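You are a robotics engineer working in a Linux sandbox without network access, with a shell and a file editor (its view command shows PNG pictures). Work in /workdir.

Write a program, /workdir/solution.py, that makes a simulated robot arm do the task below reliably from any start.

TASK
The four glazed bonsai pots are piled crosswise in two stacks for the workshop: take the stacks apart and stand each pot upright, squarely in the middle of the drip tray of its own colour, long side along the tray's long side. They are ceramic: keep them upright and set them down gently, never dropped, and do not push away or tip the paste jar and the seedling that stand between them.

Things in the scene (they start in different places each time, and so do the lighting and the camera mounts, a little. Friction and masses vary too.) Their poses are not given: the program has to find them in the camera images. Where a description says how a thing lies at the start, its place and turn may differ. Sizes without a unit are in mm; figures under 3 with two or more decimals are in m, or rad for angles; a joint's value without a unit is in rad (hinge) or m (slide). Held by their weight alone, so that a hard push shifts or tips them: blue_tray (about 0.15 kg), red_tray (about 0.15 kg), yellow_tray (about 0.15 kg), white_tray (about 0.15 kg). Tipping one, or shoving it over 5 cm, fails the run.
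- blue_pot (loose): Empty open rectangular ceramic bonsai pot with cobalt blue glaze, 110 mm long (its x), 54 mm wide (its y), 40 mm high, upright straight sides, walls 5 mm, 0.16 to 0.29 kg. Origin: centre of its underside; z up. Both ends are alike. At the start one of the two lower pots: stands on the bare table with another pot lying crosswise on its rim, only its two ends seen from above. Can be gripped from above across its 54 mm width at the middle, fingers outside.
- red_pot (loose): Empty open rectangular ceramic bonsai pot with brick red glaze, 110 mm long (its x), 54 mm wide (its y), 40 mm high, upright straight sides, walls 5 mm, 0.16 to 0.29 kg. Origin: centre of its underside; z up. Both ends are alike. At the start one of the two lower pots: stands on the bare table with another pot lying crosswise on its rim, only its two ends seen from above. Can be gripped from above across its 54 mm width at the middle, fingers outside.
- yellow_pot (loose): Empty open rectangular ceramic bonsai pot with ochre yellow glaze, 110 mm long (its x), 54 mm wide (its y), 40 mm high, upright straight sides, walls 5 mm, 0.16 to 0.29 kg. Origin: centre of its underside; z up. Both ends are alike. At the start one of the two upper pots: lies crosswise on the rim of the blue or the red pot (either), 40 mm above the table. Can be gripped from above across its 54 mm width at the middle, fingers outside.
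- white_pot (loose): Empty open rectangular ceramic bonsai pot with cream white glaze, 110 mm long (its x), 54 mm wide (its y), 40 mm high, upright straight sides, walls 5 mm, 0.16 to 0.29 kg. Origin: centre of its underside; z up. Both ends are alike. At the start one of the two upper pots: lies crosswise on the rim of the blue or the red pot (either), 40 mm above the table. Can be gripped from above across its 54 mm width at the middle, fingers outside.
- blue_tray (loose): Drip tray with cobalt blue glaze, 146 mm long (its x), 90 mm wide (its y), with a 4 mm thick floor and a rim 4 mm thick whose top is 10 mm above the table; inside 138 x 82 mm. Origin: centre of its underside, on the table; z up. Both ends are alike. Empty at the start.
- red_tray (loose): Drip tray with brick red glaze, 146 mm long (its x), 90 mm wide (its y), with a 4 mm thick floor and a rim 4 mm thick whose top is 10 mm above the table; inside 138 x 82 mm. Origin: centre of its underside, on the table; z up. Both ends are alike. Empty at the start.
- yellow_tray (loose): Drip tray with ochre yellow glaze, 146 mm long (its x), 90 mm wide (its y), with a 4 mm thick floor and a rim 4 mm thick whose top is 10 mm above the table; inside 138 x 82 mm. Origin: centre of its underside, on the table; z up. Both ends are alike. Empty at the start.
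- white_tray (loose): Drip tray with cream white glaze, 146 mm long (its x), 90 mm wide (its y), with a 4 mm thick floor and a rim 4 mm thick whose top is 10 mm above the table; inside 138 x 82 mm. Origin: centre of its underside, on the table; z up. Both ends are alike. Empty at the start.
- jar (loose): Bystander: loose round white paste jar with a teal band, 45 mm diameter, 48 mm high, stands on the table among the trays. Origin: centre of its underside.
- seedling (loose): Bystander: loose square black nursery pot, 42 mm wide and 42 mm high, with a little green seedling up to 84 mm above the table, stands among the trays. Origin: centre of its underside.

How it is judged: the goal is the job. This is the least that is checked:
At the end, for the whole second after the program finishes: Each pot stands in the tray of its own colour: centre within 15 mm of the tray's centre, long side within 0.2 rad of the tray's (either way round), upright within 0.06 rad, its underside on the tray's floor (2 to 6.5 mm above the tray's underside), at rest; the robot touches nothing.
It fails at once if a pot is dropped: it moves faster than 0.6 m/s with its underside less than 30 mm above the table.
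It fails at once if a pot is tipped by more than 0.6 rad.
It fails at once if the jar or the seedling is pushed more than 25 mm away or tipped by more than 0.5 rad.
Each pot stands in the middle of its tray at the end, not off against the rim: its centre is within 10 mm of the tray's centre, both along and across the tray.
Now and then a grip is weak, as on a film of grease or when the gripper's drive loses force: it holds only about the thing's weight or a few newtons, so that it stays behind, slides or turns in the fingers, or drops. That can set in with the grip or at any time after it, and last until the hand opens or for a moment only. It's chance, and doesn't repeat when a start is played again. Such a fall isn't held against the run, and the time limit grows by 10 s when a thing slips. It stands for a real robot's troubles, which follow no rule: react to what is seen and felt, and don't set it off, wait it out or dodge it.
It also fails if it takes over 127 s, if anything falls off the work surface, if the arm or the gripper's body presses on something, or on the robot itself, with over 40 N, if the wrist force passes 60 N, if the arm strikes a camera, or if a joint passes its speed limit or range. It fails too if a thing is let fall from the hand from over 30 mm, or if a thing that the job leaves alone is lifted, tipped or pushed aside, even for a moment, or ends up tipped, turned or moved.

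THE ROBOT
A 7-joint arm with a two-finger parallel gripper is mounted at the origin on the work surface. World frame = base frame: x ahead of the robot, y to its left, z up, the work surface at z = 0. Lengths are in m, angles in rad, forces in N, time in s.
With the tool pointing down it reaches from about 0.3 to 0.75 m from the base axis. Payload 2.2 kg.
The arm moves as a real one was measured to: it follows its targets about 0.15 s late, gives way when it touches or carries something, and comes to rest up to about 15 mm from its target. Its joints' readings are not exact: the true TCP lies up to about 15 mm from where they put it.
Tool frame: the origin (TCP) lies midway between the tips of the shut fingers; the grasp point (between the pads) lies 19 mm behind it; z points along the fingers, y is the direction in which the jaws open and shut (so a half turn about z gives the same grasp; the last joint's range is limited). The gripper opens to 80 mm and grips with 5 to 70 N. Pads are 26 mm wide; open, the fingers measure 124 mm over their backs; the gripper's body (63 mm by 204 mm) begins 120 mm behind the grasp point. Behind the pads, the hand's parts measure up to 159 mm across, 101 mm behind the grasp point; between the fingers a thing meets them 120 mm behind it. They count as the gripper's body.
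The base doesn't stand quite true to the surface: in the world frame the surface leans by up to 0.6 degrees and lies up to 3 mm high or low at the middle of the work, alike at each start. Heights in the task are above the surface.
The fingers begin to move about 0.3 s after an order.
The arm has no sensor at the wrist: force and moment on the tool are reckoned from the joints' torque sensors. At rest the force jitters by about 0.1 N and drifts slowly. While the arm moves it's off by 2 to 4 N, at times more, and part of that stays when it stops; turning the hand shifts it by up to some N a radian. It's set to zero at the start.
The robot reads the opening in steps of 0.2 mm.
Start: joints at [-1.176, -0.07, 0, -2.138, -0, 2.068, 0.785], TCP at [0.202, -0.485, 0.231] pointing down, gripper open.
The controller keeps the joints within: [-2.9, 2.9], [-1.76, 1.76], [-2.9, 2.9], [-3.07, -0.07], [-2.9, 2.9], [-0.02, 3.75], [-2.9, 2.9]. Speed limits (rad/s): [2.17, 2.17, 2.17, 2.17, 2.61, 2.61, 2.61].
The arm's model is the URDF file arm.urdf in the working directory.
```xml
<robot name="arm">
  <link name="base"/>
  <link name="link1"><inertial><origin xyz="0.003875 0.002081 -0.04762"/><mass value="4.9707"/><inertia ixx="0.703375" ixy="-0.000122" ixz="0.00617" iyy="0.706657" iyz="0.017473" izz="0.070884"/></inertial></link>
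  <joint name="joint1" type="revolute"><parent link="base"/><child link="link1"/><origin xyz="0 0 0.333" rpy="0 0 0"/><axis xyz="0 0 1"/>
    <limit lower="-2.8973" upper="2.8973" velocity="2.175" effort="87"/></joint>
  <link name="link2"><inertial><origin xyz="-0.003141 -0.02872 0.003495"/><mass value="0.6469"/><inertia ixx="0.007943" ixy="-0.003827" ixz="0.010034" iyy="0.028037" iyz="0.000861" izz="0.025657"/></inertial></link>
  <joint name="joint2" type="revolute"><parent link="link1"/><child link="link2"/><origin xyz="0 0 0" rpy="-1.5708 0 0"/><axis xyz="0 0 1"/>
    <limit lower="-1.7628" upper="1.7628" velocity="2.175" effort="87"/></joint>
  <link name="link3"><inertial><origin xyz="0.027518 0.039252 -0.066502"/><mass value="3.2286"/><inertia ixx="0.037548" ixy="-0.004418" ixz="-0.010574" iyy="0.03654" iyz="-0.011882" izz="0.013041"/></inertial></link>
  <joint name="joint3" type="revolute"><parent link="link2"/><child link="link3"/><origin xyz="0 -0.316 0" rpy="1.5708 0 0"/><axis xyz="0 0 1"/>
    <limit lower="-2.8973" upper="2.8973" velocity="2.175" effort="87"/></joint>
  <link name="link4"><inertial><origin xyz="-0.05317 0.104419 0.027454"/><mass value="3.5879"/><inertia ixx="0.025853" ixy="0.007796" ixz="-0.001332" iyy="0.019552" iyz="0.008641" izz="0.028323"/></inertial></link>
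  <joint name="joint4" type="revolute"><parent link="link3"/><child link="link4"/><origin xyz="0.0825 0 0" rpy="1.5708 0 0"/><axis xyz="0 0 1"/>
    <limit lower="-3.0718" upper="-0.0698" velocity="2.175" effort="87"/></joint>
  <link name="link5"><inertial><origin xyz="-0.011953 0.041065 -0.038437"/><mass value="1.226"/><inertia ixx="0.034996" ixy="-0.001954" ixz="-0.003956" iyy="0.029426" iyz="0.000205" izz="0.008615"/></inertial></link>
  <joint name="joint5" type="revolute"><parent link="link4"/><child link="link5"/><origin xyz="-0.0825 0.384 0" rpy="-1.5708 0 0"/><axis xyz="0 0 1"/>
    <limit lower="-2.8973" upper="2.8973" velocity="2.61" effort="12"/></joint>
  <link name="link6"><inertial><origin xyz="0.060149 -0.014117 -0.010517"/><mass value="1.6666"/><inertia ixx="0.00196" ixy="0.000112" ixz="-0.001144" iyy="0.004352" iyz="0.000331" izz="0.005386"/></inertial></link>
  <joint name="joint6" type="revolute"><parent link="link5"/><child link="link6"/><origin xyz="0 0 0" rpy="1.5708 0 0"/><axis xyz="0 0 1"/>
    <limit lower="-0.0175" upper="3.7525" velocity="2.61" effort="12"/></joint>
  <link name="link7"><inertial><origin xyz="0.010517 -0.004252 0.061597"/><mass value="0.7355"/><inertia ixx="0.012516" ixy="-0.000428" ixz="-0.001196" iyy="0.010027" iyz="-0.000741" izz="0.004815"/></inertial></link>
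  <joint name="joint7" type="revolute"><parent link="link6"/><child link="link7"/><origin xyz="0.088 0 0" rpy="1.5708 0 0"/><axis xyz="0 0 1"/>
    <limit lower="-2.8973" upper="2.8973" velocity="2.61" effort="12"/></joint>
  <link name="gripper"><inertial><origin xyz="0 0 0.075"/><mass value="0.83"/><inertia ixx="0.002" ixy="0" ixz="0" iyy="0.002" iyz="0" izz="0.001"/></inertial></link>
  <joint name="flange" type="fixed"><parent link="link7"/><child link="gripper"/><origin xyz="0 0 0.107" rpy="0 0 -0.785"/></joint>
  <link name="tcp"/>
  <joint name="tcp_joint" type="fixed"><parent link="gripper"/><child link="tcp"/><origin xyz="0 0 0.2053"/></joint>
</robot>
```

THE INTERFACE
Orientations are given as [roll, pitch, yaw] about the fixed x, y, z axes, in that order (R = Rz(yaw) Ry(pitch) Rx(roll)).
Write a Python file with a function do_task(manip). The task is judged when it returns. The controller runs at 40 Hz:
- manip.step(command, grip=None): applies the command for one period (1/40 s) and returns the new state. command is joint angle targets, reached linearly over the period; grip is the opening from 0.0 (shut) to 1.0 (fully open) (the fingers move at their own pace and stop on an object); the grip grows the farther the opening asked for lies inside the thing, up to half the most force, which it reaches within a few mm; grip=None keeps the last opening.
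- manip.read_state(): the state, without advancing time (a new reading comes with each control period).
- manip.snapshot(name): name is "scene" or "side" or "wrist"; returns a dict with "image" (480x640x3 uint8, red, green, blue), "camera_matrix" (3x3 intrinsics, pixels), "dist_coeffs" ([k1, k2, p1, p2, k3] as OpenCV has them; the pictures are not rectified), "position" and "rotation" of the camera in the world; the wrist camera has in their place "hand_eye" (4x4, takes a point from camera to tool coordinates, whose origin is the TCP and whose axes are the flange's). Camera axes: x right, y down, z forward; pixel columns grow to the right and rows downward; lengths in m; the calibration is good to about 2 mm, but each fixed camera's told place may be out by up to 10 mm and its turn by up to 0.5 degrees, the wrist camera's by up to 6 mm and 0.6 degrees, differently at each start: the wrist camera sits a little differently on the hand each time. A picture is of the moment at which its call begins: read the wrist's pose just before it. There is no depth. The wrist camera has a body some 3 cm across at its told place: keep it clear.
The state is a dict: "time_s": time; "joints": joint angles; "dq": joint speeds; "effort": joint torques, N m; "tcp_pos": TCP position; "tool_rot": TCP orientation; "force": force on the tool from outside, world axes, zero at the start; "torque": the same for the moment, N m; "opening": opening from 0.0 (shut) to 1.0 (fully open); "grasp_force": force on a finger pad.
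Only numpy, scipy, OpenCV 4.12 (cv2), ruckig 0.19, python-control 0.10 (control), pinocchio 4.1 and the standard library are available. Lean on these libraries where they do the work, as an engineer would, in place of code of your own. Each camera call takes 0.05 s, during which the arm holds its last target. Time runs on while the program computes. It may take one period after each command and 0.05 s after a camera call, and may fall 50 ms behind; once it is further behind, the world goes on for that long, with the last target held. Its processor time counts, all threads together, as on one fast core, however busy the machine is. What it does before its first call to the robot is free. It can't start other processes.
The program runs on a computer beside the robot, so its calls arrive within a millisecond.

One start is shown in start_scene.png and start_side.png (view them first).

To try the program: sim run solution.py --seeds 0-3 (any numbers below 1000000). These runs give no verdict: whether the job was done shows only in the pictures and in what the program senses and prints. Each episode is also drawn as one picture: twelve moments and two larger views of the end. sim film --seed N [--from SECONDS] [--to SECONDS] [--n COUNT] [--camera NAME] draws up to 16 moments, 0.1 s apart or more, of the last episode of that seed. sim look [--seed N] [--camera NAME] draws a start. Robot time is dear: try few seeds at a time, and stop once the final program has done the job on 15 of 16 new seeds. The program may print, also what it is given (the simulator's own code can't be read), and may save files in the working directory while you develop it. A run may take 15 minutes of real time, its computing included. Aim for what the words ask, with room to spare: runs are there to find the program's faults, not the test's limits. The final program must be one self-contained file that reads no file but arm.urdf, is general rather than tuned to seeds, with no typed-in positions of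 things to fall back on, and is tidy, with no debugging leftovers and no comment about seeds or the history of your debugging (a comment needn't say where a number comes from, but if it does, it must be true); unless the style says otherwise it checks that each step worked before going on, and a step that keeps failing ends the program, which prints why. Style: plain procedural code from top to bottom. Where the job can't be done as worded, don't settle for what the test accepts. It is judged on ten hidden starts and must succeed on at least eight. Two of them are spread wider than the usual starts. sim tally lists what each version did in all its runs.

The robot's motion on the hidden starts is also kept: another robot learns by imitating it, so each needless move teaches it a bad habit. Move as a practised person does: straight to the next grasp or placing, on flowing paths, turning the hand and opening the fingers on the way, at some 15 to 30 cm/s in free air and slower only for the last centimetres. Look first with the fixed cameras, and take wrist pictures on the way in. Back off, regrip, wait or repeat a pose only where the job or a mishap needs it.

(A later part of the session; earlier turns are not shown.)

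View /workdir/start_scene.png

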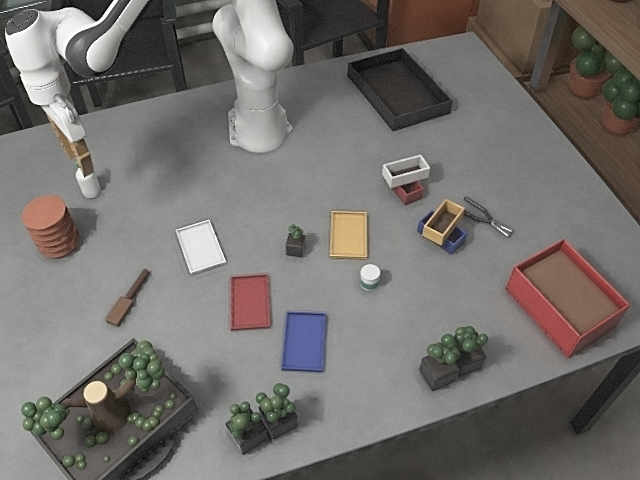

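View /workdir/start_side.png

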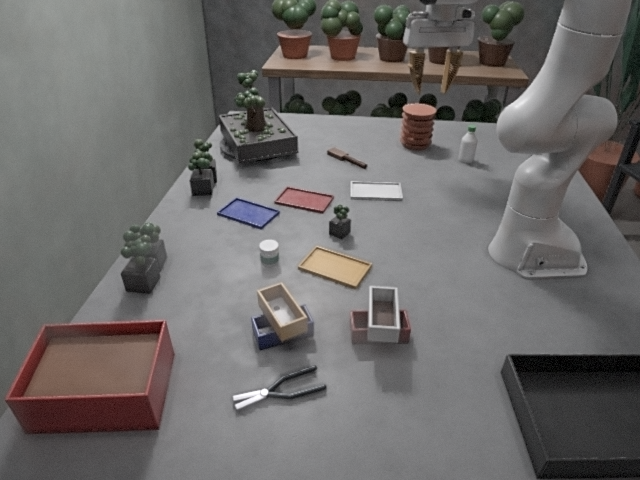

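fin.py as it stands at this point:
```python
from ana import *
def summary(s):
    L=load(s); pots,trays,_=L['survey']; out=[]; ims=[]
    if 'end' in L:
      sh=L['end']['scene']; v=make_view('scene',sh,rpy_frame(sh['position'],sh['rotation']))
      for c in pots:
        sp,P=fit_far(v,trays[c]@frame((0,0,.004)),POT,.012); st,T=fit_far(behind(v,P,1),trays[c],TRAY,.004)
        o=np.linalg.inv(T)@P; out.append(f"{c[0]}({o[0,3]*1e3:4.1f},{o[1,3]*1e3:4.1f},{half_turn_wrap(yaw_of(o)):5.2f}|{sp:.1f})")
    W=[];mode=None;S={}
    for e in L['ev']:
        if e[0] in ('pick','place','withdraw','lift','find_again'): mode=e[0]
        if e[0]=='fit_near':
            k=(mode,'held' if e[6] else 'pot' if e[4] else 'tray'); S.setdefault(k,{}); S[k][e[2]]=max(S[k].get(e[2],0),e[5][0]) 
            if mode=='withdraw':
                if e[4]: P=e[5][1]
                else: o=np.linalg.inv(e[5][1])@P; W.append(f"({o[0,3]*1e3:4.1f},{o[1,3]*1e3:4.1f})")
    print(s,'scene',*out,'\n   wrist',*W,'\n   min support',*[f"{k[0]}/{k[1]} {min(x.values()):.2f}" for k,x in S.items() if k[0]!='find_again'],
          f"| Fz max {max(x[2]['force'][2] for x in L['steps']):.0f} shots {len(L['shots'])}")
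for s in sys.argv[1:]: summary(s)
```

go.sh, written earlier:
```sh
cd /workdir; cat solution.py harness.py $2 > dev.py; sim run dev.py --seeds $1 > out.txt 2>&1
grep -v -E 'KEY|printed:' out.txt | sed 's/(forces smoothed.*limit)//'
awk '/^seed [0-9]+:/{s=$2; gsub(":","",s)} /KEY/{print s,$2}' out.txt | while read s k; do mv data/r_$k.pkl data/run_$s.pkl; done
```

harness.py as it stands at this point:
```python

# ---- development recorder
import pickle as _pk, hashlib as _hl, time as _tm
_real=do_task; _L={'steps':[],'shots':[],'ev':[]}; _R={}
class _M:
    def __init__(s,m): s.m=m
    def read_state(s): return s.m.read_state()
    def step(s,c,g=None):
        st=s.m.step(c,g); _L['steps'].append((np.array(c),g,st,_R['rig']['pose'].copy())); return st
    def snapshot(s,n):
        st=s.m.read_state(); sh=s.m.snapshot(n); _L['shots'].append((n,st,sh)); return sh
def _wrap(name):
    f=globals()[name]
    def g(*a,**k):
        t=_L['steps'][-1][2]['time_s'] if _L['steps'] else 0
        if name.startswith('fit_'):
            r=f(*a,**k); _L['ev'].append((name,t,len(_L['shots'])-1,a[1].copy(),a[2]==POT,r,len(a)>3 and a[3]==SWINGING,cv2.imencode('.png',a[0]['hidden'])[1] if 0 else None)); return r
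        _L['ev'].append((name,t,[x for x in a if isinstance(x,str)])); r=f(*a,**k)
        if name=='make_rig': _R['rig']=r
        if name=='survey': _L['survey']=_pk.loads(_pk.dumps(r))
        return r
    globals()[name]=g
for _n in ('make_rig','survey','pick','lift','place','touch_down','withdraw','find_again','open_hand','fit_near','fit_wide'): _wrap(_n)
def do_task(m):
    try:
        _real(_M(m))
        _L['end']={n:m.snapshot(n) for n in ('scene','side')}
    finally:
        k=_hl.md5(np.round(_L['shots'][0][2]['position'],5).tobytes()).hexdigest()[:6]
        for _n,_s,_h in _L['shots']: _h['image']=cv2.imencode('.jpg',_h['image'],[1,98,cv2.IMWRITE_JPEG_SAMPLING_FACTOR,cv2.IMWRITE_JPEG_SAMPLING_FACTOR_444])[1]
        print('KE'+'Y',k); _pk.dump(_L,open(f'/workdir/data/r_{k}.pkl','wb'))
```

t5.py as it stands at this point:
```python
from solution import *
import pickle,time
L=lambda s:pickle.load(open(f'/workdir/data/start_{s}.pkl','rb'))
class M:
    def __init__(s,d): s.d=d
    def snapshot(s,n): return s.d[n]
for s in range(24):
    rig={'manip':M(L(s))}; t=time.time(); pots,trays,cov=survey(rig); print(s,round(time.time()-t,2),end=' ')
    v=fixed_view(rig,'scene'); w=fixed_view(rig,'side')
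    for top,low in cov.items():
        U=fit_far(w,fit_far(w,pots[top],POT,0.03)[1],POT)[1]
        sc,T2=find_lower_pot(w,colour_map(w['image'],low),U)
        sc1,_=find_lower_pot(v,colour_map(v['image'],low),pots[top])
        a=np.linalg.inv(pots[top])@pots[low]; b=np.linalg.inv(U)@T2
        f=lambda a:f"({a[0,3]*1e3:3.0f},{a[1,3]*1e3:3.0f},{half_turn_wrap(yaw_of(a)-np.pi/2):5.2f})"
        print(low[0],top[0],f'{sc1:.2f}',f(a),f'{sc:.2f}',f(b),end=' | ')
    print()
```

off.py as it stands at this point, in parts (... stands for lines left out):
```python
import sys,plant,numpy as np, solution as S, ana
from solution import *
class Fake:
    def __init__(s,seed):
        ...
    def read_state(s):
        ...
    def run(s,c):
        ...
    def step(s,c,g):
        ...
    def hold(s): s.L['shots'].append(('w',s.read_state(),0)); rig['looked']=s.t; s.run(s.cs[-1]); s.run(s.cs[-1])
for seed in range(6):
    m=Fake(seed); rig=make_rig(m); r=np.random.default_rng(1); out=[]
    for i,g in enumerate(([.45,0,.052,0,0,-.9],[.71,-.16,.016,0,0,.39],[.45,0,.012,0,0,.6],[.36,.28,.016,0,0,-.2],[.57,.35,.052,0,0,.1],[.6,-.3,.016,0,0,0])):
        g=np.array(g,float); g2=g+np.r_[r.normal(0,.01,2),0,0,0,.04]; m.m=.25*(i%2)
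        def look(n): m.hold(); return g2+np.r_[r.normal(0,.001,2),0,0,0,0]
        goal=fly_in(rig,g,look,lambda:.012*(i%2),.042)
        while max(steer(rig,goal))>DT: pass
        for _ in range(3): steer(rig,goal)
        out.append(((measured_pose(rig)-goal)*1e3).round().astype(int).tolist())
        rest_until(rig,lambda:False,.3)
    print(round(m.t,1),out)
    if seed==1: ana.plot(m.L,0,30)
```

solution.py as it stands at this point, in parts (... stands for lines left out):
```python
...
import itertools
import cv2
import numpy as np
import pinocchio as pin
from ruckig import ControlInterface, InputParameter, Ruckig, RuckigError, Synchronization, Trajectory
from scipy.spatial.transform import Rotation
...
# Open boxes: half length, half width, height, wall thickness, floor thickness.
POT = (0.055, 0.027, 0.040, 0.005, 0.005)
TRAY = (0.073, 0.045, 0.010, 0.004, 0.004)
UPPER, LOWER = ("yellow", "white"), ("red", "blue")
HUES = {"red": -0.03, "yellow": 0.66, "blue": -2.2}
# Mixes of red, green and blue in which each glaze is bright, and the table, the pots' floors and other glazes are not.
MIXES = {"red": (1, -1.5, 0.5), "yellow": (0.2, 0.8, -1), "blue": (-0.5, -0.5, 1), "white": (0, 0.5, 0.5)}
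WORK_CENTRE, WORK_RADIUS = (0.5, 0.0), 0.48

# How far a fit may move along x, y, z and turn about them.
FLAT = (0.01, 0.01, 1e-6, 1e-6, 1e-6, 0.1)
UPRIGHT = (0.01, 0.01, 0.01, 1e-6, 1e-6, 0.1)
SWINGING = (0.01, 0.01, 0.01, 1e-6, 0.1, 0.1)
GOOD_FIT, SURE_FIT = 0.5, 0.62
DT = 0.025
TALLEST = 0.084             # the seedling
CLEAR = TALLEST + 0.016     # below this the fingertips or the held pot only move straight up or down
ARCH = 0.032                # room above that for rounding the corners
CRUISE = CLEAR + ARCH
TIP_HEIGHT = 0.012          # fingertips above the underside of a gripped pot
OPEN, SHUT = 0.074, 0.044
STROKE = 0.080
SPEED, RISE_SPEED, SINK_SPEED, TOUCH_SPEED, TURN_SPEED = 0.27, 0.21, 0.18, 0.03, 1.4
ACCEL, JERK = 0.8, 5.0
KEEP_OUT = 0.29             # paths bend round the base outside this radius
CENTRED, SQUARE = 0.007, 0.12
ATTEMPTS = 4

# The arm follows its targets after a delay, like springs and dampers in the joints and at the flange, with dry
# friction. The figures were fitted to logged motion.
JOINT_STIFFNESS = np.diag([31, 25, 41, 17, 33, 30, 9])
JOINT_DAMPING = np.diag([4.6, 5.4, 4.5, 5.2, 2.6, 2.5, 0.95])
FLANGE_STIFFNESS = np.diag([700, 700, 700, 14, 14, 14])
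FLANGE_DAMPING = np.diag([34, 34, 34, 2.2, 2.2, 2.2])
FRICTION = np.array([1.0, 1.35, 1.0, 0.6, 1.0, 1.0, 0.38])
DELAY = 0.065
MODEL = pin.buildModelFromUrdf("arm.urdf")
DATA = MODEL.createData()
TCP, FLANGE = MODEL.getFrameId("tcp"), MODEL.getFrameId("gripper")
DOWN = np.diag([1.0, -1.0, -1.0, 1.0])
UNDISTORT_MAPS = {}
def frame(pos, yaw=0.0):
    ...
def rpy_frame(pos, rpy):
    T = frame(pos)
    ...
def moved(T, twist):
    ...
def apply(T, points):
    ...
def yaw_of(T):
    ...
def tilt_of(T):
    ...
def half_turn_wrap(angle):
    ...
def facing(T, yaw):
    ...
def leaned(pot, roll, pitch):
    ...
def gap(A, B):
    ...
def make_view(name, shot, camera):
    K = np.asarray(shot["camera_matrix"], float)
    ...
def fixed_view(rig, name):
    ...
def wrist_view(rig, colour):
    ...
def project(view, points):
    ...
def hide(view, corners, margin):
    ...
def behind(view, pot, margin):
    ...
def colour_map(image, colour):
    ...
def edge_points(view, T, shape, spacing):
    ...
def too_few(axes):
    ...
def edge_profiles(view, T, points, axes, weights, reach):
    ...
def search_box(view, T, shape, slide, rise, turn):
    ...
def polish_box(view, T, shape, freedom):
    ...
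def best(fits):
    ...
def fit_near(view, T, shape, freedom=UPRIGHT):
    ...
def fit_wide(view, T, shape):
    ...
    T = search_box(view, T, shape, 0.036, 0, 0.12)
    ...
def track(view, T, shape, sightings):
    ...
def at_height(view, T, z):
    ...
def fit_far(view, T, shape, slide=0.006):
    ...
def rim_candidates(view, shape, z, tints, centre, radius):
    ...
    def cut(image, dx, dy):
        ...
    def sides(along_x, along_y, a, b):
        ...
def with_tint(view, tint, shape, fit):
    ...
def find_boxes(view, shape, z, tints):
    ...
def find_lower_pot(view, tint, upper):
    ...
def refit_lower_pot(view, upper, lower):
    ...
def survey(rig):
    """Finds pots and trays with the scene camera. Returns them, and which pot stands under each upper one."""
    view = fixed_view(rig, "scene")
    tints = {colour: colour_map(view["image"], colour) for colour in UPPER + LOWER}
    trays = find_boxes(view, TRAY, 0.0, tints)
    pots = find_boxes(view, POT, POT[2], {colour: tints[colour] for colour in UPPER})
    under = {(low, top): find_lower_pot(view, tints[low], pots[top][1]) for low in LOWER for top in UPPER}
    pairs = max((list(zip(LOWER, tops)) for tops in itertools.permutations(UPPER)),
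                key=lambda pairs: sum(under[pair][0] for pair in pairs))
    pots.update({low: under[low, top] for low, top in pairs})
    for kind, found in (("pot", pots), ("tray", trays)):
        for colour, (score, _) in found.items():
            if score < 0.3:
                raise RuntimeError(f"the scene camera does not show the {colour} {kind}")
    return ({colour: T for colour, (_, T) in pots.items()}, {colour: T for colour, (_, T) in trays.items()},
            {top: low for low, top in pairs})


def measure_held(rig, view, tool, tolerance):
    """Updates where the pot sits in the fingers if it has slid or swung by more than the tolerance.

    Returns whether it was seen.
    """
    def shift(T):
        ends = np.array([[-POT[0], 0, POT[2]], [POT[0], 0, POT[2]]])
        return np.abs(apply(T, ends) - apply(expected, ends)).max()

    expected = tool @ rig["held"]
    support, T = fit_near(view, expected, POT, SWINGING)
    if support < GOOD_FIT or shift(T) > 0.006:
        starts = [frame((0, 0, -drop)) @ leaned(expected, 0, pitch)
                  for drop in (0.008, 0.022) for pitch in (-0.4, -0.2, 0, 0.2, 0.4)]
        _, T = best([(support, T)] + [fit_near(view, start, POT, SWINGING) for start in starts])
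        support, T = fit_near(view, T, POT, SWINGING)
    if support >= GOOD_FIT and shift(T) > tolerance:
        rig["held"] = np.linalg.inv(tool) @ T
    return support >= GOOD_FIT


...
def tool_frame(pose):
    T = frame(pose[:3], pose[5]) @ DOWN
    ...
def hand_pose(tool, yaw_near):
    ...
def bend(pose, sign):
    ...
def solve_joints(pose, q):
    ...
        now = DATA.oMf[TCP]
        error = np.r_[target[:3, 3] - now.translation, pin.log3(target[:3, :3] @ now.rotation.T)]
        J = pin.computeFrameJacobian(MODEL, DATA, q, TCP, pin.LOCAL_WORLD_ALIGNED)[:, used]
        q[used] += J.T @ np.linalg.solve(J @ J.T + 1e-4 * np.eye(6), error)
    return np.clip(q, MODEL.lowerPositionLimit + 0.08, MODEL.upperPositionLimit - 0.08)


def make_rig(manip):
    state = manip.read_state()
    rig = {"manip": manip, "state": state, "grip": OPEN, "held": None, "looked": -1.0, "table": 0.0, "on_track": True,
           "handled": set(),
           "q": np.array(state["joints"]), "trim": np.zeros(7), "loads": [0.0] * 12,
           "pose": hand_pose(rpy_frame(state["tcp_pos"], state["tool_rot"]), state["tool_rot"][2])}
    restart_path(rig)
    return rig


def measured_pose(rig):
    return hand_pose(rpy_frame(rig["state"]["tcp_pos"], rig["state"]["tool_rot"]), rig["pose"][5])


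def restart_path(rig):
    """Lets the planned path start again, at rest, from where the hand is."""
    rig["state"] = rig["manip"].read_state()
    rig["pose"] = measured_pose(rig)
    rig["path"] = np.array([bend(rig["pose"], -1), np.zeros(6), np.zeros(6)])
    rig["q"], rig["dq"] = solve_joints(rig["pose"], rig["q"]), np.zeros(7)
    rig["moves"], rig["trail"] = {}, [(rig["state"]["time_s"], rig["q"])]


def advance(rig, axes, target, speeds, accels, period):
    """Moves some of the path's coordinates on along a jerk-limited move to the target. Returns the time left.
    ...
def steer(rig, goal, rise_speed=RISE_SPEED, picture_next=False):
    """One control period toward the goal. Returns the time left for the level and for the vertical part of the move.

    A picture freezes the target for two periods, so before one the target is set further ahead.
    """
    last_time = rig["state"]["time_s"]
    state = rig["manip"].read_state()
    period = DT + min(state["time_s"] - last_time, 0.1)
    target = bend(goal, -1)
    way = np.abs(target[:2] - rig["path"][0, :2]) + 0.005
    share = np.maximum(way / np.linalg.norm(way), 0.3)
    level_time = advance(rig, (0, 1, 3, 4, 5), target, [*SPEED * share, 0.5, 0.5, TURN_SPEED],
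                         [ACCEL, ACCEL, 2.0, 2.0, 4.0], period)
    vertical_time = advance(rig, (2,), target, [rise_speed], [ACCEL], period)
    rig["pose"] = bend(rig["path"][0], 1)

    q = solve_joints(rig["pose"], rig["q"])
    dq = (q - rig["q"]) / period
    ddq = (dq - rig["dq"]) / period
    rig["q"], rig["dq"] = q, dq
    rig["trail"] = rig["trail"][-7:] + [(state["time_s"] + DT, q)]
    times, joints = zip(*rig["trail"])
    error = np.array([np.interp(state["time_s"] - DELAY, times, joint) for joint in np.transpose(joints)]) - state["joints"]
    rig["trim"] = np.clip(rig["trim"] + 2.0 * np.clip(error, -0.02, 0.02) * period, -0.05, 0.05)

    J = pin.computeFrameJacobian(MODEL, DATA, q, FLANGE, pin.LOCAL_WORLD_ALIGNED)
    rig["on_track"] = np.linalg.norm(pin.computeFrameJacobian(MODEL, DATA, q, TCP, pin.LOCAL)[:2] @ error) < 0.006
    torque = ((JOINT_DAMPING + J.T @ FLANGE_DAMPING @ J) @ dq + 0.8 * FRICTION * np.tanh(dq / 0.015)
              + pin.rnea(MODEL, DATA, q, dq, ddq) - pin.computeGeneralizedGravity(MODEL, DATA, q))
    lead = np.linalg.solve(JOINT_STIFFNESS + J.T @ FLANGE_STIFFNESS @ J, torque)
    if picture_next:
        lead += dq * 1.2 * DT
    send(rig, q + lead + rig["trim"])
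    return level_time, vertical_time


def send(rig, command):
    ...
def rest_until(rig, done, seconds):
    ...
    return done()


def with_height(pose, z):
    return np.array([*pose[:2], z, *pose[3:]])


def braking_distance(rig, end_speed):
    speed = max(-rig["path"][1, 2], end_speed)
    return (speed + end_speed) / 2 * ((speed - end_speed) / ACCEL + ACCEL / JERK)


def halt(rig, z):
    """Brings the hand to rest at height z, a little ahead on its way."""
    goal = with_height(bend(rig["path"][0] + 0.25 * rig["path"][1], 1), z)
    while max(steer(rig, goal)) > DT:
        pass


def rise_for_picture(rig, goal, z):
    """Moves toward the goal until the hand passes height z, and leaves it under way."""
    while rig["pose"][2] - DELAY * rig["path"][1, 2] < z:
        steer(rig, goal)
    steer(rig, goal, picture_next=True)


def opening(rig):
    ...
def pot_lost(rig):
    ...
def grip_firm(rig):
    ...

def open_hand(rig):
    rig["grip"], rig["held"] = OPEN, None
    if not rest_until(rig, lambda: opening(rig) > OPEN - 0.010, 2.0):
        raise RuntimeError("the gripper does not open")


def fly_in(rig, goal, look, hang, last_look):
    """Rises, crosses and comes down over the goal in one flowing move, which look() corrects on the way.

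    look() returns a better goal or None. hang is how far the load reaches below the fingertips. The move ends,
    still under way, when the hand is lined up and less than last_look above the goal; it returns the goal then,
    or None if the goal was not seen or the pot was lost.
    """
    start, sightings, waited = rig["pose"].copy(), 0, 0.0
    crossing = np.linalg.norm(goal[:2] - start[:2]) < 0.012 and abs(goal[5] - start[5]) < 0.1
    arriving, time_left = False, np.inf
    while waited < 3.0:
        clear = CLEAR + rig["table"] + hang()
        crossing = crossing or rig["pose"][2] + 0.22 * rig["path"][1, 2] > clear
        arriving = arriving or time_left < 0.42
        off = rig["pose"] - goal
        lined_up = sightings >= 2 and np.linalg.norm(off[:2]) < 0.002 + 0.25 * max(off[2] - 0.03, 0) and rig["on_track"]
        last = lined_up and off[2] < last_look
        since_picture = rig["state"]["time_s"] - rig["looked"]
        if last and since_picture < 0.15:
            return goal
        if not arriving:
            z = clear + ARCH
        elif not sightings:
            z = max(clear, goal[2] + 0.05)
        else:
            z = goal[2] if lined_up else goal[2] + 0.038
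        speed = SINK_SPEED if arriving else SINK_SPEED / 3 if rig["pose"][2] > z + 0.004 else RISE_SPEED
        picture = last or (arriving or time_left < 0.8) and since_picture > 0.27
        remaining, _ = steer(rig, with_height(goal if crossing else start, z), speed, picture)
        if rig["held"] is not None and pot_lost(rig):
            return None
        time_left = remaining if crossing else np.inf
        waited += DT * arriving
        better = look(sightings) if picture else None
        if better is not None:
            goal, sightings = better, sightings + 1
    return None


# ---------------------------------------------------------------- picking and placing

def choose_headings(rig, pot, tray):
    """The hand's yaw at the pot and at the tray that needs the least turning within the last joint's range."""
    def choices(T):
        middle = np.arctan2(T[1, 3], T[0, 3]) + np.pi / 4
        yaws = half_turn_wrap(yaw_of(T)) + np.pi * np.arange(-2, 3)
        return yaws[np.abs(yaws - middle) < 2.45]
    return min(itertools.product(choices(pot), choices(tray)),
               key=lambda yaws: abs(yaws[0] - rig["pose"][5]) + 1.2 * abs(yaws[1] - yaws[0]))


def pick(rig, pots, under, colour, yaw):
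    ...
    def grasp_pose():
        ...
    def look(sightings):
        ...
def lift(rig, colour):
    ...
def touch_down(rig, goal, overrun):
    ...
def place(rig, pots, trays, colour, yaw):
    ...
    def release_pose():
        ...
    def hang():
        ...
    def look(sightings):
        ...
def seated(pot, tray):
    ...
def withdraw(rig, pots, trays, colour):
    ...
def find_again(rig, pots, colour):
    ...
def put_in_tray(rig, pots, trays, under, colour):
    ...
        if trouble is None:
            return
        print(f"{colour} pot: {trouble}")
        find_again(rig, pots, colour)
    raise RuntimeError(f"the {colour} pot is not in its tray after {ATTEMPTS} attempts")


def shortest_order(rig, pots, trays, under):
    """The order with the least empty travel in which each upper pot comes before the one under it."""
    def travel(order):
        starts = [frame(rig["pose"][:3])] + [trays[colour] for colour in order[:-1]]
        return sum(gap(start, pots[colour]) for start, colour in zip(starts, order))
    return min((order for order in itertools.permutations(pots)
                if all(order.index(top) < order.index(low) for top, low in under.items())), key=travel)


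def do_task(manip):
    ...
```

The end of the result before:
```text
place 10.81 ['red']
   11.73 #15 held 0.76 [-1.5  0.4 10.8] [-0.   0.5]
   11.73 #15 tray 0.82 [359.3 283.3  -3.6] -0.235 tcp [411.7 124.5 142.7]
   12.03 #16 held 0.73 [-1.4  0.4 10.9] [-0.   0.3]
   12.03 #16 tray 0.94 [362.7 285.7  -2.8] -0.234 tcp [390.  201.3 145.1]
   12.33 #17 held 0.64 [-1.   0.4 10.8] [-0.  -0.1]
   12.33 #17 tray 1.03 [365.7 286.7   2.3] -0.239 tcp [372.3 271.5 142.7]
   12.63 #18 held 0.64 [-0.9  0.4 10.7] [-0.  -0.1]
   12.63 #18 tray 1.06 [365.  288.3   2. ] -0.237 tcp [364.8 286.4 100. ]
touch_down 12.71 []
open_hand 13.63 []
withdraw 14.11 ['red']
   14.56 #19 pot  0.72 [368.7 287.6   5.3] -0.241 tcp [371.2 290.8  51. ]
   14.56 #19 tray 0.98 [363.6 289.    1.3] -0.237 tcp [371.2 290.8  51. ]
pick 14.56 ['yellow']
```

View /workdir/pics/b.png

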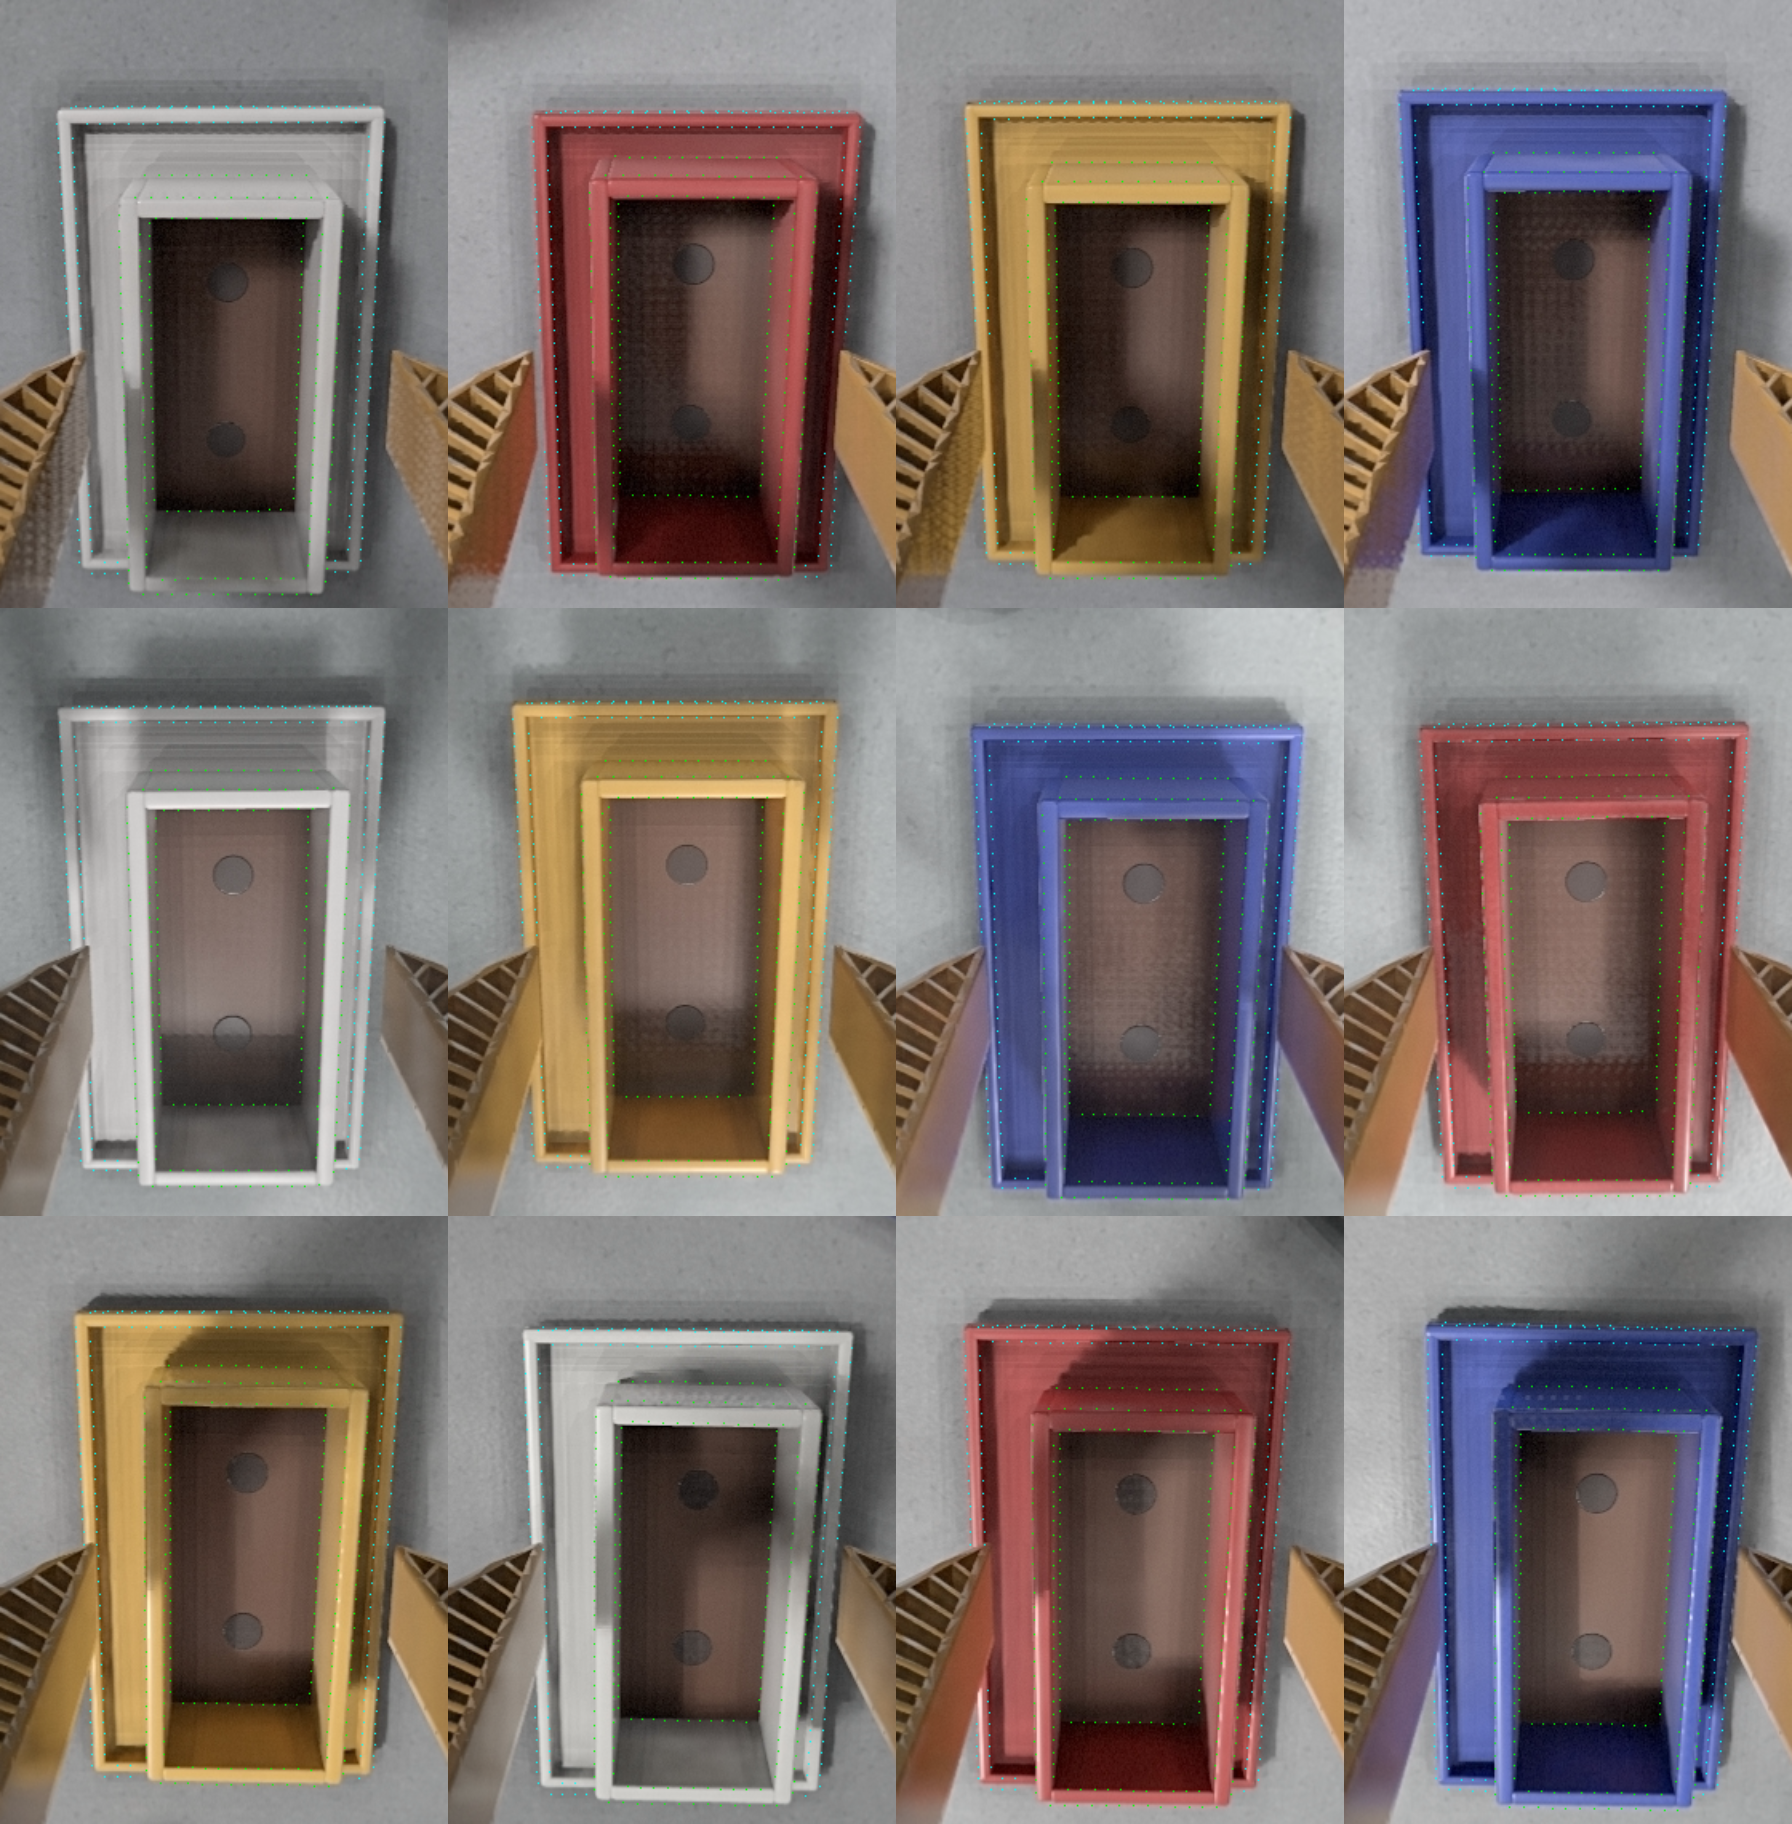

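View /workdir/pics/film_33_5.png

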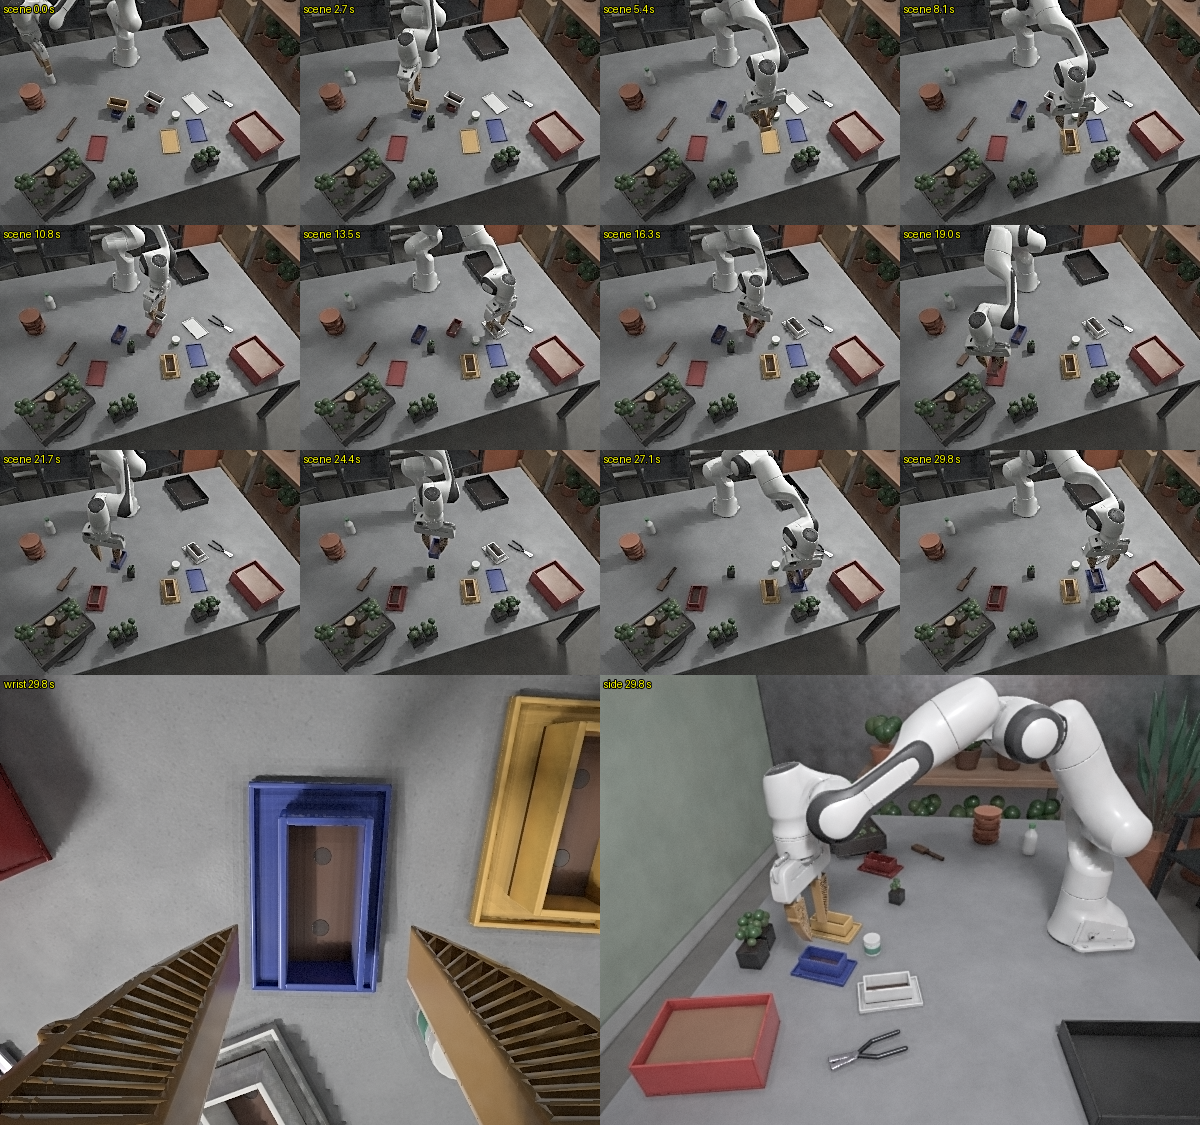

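```bash
cd /workdir; python - <<'E'
s=open('solution.py').read()
def R(a,b,n=1):
    global s
    assert s.count(a)==n,(s.count(a),a)
    s=s.replace(a,b)
def between(a,b,new):
    global s
    i=s.index(a); j=s.index(b,i); s=s[:i]+new+s[j:]
R('(0.5, 0.0), 0.48','(0.48, 0.0), 0.53')
R('[ACCEL, ACCEL, 2.0, 2.0, 4.0], period)','[ACCEL, ACCEL, 2.0, 2.0, 4.0], period * rig["pace"])')
R('[rise_speed], [ACCEL], period)','[rise_speed], [ACCEL], period * rig["pace"])')
R('''    rig["q"], rig["dq"] = q, dq
''','''    rig["q"], rig["dq"] = q, dq
    headroom = 0.7 / max(np.abs(dq / MODEL.velocityLimit).max(), 0.1)
    rig["pace"] = np.clip(rig["pace"] * np.sqrt(headroom), 0.3, min(rig["pace"] + 0.03, 1.0))
''')
between('def make_rig(','def measured_pose','''def make_rig(manip):
    state = manip.read_state()
    rig = {
        "manip": manip,
        "pose": hand_pose(rpy_frame(state["tcp_pos"], state["tool_rot"]), state["tool_rot"][2]),
        "q": np.array(state["joints"]),
        "trim": np.zeros(7),    # integrated joint error
        "pace": 1.0,            # below 1 while a joint is near its speed limit
        "on_track": True,
        "grip": OPEN,
        "held": None,           # the gripped pot's pose in the tool frame
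        "loads": [0.0] * 12,    # the latest vertical forces
        "looked": -1.0,         # time of the latest wrist picture
        "table": 0.0,           # the surface's height as the joints' readings have it
    }
    restart_path(rig)
    return rig


''')
between('def halt(','def rise_for_picture','''def move_to(rig, goal):
    while max(steer(rig, goal)) > DT:
        pass


def halt(rig, z=None):
    """Brings the hand to rest a little ahead on its way, at height z if that is given."""
    goal = bend(rig["path"][0] + 0.25 * rig["path"][1], 1)
    move_to(rig, goal if z is None else with_height(goal, z))


''')
R('''def braking_distance(rig, end_speed):
    speed = max(-rig["path"][1, 2], end_speed)
    return (speed + end_speed) / 2 * ((speed - end_speed) / ACCEL + ACCEL / JERK)
''','''def braking_distance(rig):
    """How far the hand sinks while it slows to TOUCH_SPEED."""
    speed = max(-rig["path"][1, 2], TOUCH_SPEED)
    return (speed + TOUCH_SPEED) / 2 * ((speed - TOUCH_SPEED) / ACCEL + ACCEL / JERK)
''')
between('# ---------------------------------------------------------------- picking','def choose_headings','''# ---------------------------------------------------------------- picking and placing
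# The world holds the poses of "pots" and "trays" by colour, the pot "under" each upper one that is still on its stack,
# and the "untouched" pots.

''')
between('def pick(','def shortest_order(','''def pick(rig, world, colour, yaw):
    """Grips the pot across its middle and starts to lift it. Returns what went wrong, or None."""
    pots, views = world["pots"], []

    def grasp_pose():
        T = pots[colour]
        return np.array([*apply(T, np.array([0, 0, TIP_HEIGHT])), 0, 0, yaw + half_turn_wrap(yaw_of(T) - yaw)])

    def look(sightings):
        view, _ = wrist_view(rig, colour)
        T = track(view, pots[colour], POT, sightings)
        if T is None:
            return None
        pots[colour] = T
        views.append(view)
        return grasp_pose()

    goal = fly_in(rig, grasp_pose(), look, lambda: 0.0, 0.055)
    if goal is None:
        return "the wrist camera does not show it"
    load, time_left = np.median(rig["loads"]), np.inf
    while time_left > DT:
        time_left = max(steer(rig, goal, SINK_SPEED))
        if rig["state"]["force"][2] - load > 12:
            restart_path(rig)
            rig["grip"] = OPEN
            move_to(rig, with_height(rig["pose"], goal[2] + 0.05))
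            return "the fingers met something on the way down"
        if time_left < 0.25:
            rig["grip"] = SHUT

    lower = world["under"].pop(colour, None)
    if colour in world["untouched"]:
        world["untouched"].remove(colour)
        rig["table"] = pots[colour][2, 3] - (POT[2] if lower else 0)
    if lower:
        pots[lower] = refit_lower_pot(dict(views[-1], glaze=lower), pots[colour], pots[lower])
    if not close_hand(rig):
        return "the grip is not firm"
    held = np.linalg.inv(tool_frame(rig["pose"])) @ facing(pots[colour], yaw)
    rig["held"] = moved(frame((held[0, 3], 0, held[2, 3])) @ DOWN, (0, 0, 0, 0, np.arcsin(held[2, 0]), 0))
    return lift(rig, colour)


def lift(rig, colour):
    """Lifts, checks that the pot comes along, and puts it back if it slips. Returns what went wrong, or None."""
    start, depth = rig["pose"].copy(), rig["held"][2, 3]
    rise_for_picture(rig, with_height(start, CRUISE + rig["table"] + TIP_HEIGHT), start[2] + 0.014)
    if grip_firm(rig) and measure_held(rig, *wrist_view(rig, colour), 0) and rig["held"][2, 3] - depth < 0.008:
        return None
    halt(rig)
    if not pot_lost(rig):
        measure_held(rig, *wrist_view(rig, colour), 0)
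        touch_down(rig, with_height(start, start[2] + rig["held"][2, 3] - depth), 0.005)
    open_hand(rig)
    return "it slipped in the fingers while being lifted"


def touch_down(rig, goal, overrun, look=None):
    """Lowers the pot, slowly for the last centimetre, until it rests on something. Returns whether that was felt.

    look(), if given, makes a last sideways correction from close by.
    """
    speed, felt, load = SINK_SPEED, 0, np.median(rig["loads"])
    while felt < 2:
        above, before = rig["pose"][2] - goal[2], rig["state"]["tcp_pos"][2]
        if above < 0.011 + braking_distance(rig):
            speed = TOUCH_SPEED
        picture = look is not None and above < 0.022
        steer(rig, with_height(goal, goal[2] - 0.05), speed, picture)
        if pot_lost(rig) or above < -overrun:
            return False
        stalled = before - rig["state"]["tcp_pos"][2] < 0.4 * TOUCH_SPEED * DT
        felt = felt + 1 if stalled and rig["state"]["force"][2] - load > 3.5 else 0
        if picture:
            better, look = look(2), None
            if better is not None and np.linalg.norm(better[:2] - goal[:2]) < 0.01:
                goal = with_height(better, goal[2])
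    return True


def place(rig, world, colour, yaw):
    """Carries the held pot to its tray, sets it down and lets go. Returns what went wrong, or None."""
    trays = world["trays"]

    def release_pose():
        held = rig["held"]
        if tilt_of(held) < 0.06:
            held = frame(held[:3, 3], yaw_of(held)) @ DOWN
        return hand_pose(facing(trays[colour], yaw) @ frame((0, 0, TRAY[4])) @ np.linalg.inv(held), yaw)

    def hang():
        return rig["held"][2, 3] + POT[0] * abs(rig["held"][2, 0])

    def look(sightings):
        view, tool = wrist_view(rig, colour)
        measure_held(rig, view, tool, 0.0035)
        view = behind(view, tool @ rig["held"], 4)
        T = track(view, at_height(view, trays[colour], rig["table"]), TRAY, sightings)
        if T is None:
            return None
        trays[colour] = T
        return release_pose()

    goal = fly_in(rig, release_pose(), look, hang, 0.062)
    landed = goal is not None and touch_down(rig, goal, 0.025, look)
    under_hand = tool_frame(measured_pose(rig)) @ rig["held"]
    world["pots"][colour] = frame((*under_hand[:2, 3], trays[colour][2, 3] + TRAY[4]), yaw_of(under_hand))
    if pot_lost(rig):
        rig["grip"], rig["held"] = OPEN, None
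        halt(rig, CRUISE + rig["table"] + 0.03)
        return FELL
    if not landed:
        halt(rig)
        raise RuntimeError(f"the held {colour} pot " + ("can't be lined up with its tray" if goal is None else "meets no tray"))
    open_hand(rig)
    return withdraw(rig, world, colour)


def seated(view, world, colour):
    """Whether the picture shows the pot standing squarely in the middle of its tray."""
    tray = world["trays"][colour]
    pot = frame((*world["pots"][colour][:2, 3], tray[2, 3] + TRAY[4]), yaw_of(world["pots"][colour]))
    if gap(pot, tray) > 0.03:
        return False
    pot_support, pot = fit_near(view, pot, POT, FLAT)
    tray_support, tray = fit_near(behind(view, pot, 4), tray, TRAY, FLAT)
    offset = np.linalg.inv(tray) @ pot
    return (min(pot_support, tray_support) >= GOOD_FIT and np.abs(offset[:2, 3]).max() < CENTRED
            and abs(half_turn_wrap(yaw_of(offset))) < SQUARE)


def withdraw(rig, world, colour):
    """Starts upward and checks on the way how the pot stands. Returns what is wrong, or None."""
    start = rig["pose"].copy()
    for height in (0.03, 0.055, 0.08):
        rise_for_picture(rig, with_height(start, max(CRUISE + rig["table"], start[2] + 0.1)), start[2] + height)
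        if seated(wrist_view(rig, colour)[0], world, colour):
            return None
    halt(rig, CRUISE + rig["table"])
    return "it does not stand in the middle of its tray"


def search_below(rig, pots, view, tool, colour):
    """Searches a wrist picture for a stray pot, on the surface or on another pot, level or leaning."""
    tints, fits = {colour: colour_map(view["image"], colour)}, []
    for base in [None] + [T for other, T in pots.items() if other != colour and gap(T, tool) < 0.2]:
        z = rig["table"] + 0.002 if base is None else base[2, 3] + POT[2]
        centre, radius = (tool, 0.2) if base is None else (base, 0.05)
        for T in rim_candidates(view, POT, z, tints, centre[:2, 3], radius)[colour][:3]:
            fits.append(with_tint(view, tints[colour], POT, fit_wide(view, T, POT)))
    level = best(fits)
    leans = ((0.09, 0), (-0.09, 0), (0.18, 0), (-0.18, 0), (0, 0.1), (0, -0.1), (0, 0.35), (0, -0.35))
    leaning = best(with_tint(view, tints[colour], POT, fit_near(view, leaned(level[1], *lean), POT)) for lean in leans)
    return leaning if leaning[0] > level[0] + 0.06 else level


def find_again(rig, world, colour):
    """Locates a pot after a mishap, the hand being at rest. Returns whether it stands in its tray as it should.

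    It is looked for where it was last, then all round from above, then with the fixed cameras.
    """
    pots = world["pots"]
    view, tool = wrist_view(rig, colour)
    score, T = fit_near(view, pots[colour], POT)
    if score < 0.75 and rig["pose"][2] < CRUISE + rig["table"] - 0.01:
        restart_path(rig)
        halt(rig, CRUISE + rig["table"] + 0.03)
        view, tool = wrist_view(rig, colour)
    if rig["pose"][2] >= CRUISE + rig["table"] - 0.01:
        score, T = search_below(rig, pots, view, tool, colour)
    for name in ("scene", "side"):
        if score < GOOD_FIT:
            fixed = fixed_view(rig, name)
            score, T = find_boxes(fixed, POT, 0.0, {colour: colour_map(fixed["image"], colour)})[colour]
            score *= 0.7    # plain edges fit more readily than those of one glaze
    if score < GOOD_FIT:
        raise RuntimeError(f"no camera shows the {colour} pot standing upright")
    pots[colour] = T
    restart_path(rig)
    return tilt_of(T) < 0.05 and seated(view, world, colour)


def put_in_tray(rig, world, colour):
    """Moves one pot to its tray, trying again after a mishap. Returns the places where it fell on the way."""
    falls = []
    for _ in range(ATTEMPTS):
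        pick_yaw, place_yaw = choose_headings(rig, world["pots"][colour], world["trays"][colour])
        trouble = pick(rig, world, colour, pick_yaw) or place(rig, world, colour, place_yaw)
        if trouble is None:
            return falls
        print(f"{colour} pot: {trouble}")
        in_place = find_again(rig, world, colour)
        if trouble == FELL:
            falls.append(world["pots"][colour])
        if in_place:
            return falls
    raise RuntimeError(f"the {colour} pot is not in its tray after {ATTEMPTS} attempts")


def still_seated(rig, world, colour):
    """Goes over a placed pot that a falling one may have struck, and checks it."""
    pot = world["pots"][colour]
    yaw, _ = choose_headings(rig, pot, pot)
    halt(rig, CRUISE + rig["table"])
    move_to(rig, np.array([*pot[:2, 3], CRUISE + rig["table"], 0, 0, yaw]))
    return find_again(rig, world, colour)


''')
s=s[:s.index('def shortest_order(')]+'''def shortest_order(rig, world):
    """The order with the least empty travel in which each upper pot comes before the one under it."""
    def travel(order):
        starts = [frame(rig["pose"][:3])] + [world["trays"][colour] for colour in order[:-1]]
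        return sum(gap(start, world["pots"][colour]) for start, colour in zip(starts, order))
    return min((order for order in itertools.permutations(world["pots"])
                if all(order.index(top) < order.index(low) for top, low in world["under"].items())), key=travel)


def do_task(manip):
    rig = make_rig(manip)
    try:
        world = survey(rig)
        restart_path(rig)
        placed = []
        for colour in shortest_order(rig, world):
            falls = put_in_tray(rig, world, colour)
            for other in placed:
                struck = any(gap(fall, world["pots"][other]) < 0.12 for fall in falls)
                if struck and not still_seated(rig, world, other):
                    put_in_tray(rig, world, other)
            placed.append(colour)
        halt(rig, CRUISE + rig["table"])
        print("all four pots stand in their trays")
    except RuntimeError as reason:
        print(f"stopped: {reason}")
'''
between('    return ({colour: T for colour, (_, T) in pots','def measure_held','''    return {"pots": {colour: T for colour, (_, T) in pots.items()},
            "trays": {colour: T for colour, (_, T) in trays.items()},
            "under": {top: low for low, top in pairs}, "untouched": set(pots)}


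''')
R('''Returns them, and which pot stands under each upper one."""''','''Returns the world as it stands at the start."""''')
R('ATTEMPTS = 4\n','ATTEMPTS = 4\nFELL = "it fell out of the fingers"\n')
R('''def fly_in(''','''def close_hand(rig):
    """Shuts the fingers on the pot, once more if the grip feels weak. Returns whether it is firm."""
    for _ in range(2):
        rig["grip"] = SHUT
        if rest_until(rig, lambda: grip_firm(rig), 0.9):
            return True
        open_hand(rig)
    return False


def fly_in(''')
open('solution.py','w').write(s)
E
sed -i "s/_L\['survey'\]=_pk.loads(_pk.dumps(r))/_L['survey']=_pk.loads(_pk.dumps((r['pots'],r['trays'],r['under'])))/" harness.py
sed -i "s/pots,trays,cov=survey(rig)/W=survey(rig); pots,trays,cov=W['pots'],W['trays'],W['under']/" t5.py
python t5.py | awk '{print $1,$2,$3,$4,$5}' | paste - - - -
sed -e 's/\[.71,-.16/[.76,-.16/; s/\[.57,.35/[.66,.42/; s/range(6)/range(2)/' -e 's/    print(round(m.t,1),out)/    Q=np.array([x[2]["joints"] for x in m.L["steps"]]);t=np.array([x[2]["time_s"] for x in m.L["steps"]]);print(round(m.t,1),out,abs(np.diff(Q,axis=0)\/np.diff(t)[:,None]).max(0)\/MODEL.velocityLimit*100)/' off.py > off2.py; python off2.py
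cat > inj.py <<'E'

# inject a weak grip: plan chosen from the start's key
_step=_M.step; _I={}
def _s(s,c,g=None):
    if not _I:
        k=_hl.md5(np.round(_L['shots'][0][2]['position'],5).tobytes()).hexdigest(); _I['n']=0; _I['t']=None
        _I['plan']=PLANS[int(k,16)%len(PLANS)]; print('plan',_I['plan'])
    phase,nth,delay,width=_I['plan']; now=s.m.read_state()['time_s']
    ev=[e for e in _L['ev'] if e[0]==phase]
    if len(ev)>=nth and _I['t']!='done' and now>ev[nth-1][1]+delay:
        if _I['t'] is None: _I['t']=now
        if g>0.8 or now>_I['t']+0.5: _I['t']='done'
        else: g=width/80
    return _step(s,c,g)
_M.step=_s
E
(cat inj.py; echo "PLANS=[('place',2,0.9,56)]") > extra.py; bash go.sh 11 extra.py; python fin.py 11
```

```text
0 0.89 r y 0.94	1 0.92 r y 1.02	2 0.9 r w 0.95	3 0.88 r w 0.92
4 0.95 r w 0.85	5 0.96 r w 0.82	6 0.91 r y 0.89	7 0.99 r y 0.98
8 0.95 r y 0.87	9 0.96 r y 0.99	10 0.93 r y 0.81	11 1.03 r y 0.92
12 1.06 r y 0.96	13 0.97 r y 0.92	14 0.97 r w 0.83	15 1.0 r w 0.94
16 0.94 r w 0.97	17 0.88 r y 0.97	18 0.99 r w 0.95	19 0.99 r y 1.01
20 1.01 r y 0.98	21 0.98 r y 0.90	22 1.04 r y 0.96	23 1.01 r w 0.90
20.3 [[2, -1, 0, -1, -4, -5], [0, 1, 1, 1, -2, -3], [3, 0, 0, 1, -8, -3], [2, 1, -1, 3, -4, 1], [0, 0, 3, 0, -2, 3], [1, -1, 0, -1, -3, 1]] [33.2 49.4  0.7 76.4  0.1 26.9 57.5]
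20.3 [[1, -1, 0, -1, -4, -6], [0, 1, 1, 2, -3, -2], [3, 0, 0, 1, -7, -2], [2, 0, 0, 2, -4, 0], [2, 1, 3, 2, -5, 3], [1, 0, 1, 0, -3, 1]] [33.2 49.   0.6 76.3  0.1 26.7 57.7]
seed 11: ran (35.03 s, 1.4 s of it while the program computed)
  peaks : {'wrist_N': 9.34, 'joint_speed': 0.5}
    plan ('place', 2, 0.9, 56)
    white pot: it fell out of the fingers
    all four pots stand in their trays
seed 11 drawn, picture: /workdir/pics/film_34_11.png
1 run
11 scene y( 0.2, 6.2, 0.02|1.0) w( 0.4, 0.3,-0.03|0.9) r(-3.2, 4.3, 0.01|1.0) b( 0.3, 1.2, 0.01|1.0) 
   wrist ( 1.7, 0.0) ( 2.4,-0.3) (-0.4, 1.0) (-1.8, 0.3) 
   min support pick/pot 0.00 lift/held 0.71 place/held 0.18 place/tray 0.00 withdraw/pot 0.65 withdraw/tray 0.63 | Fz max 18 shots 54
```

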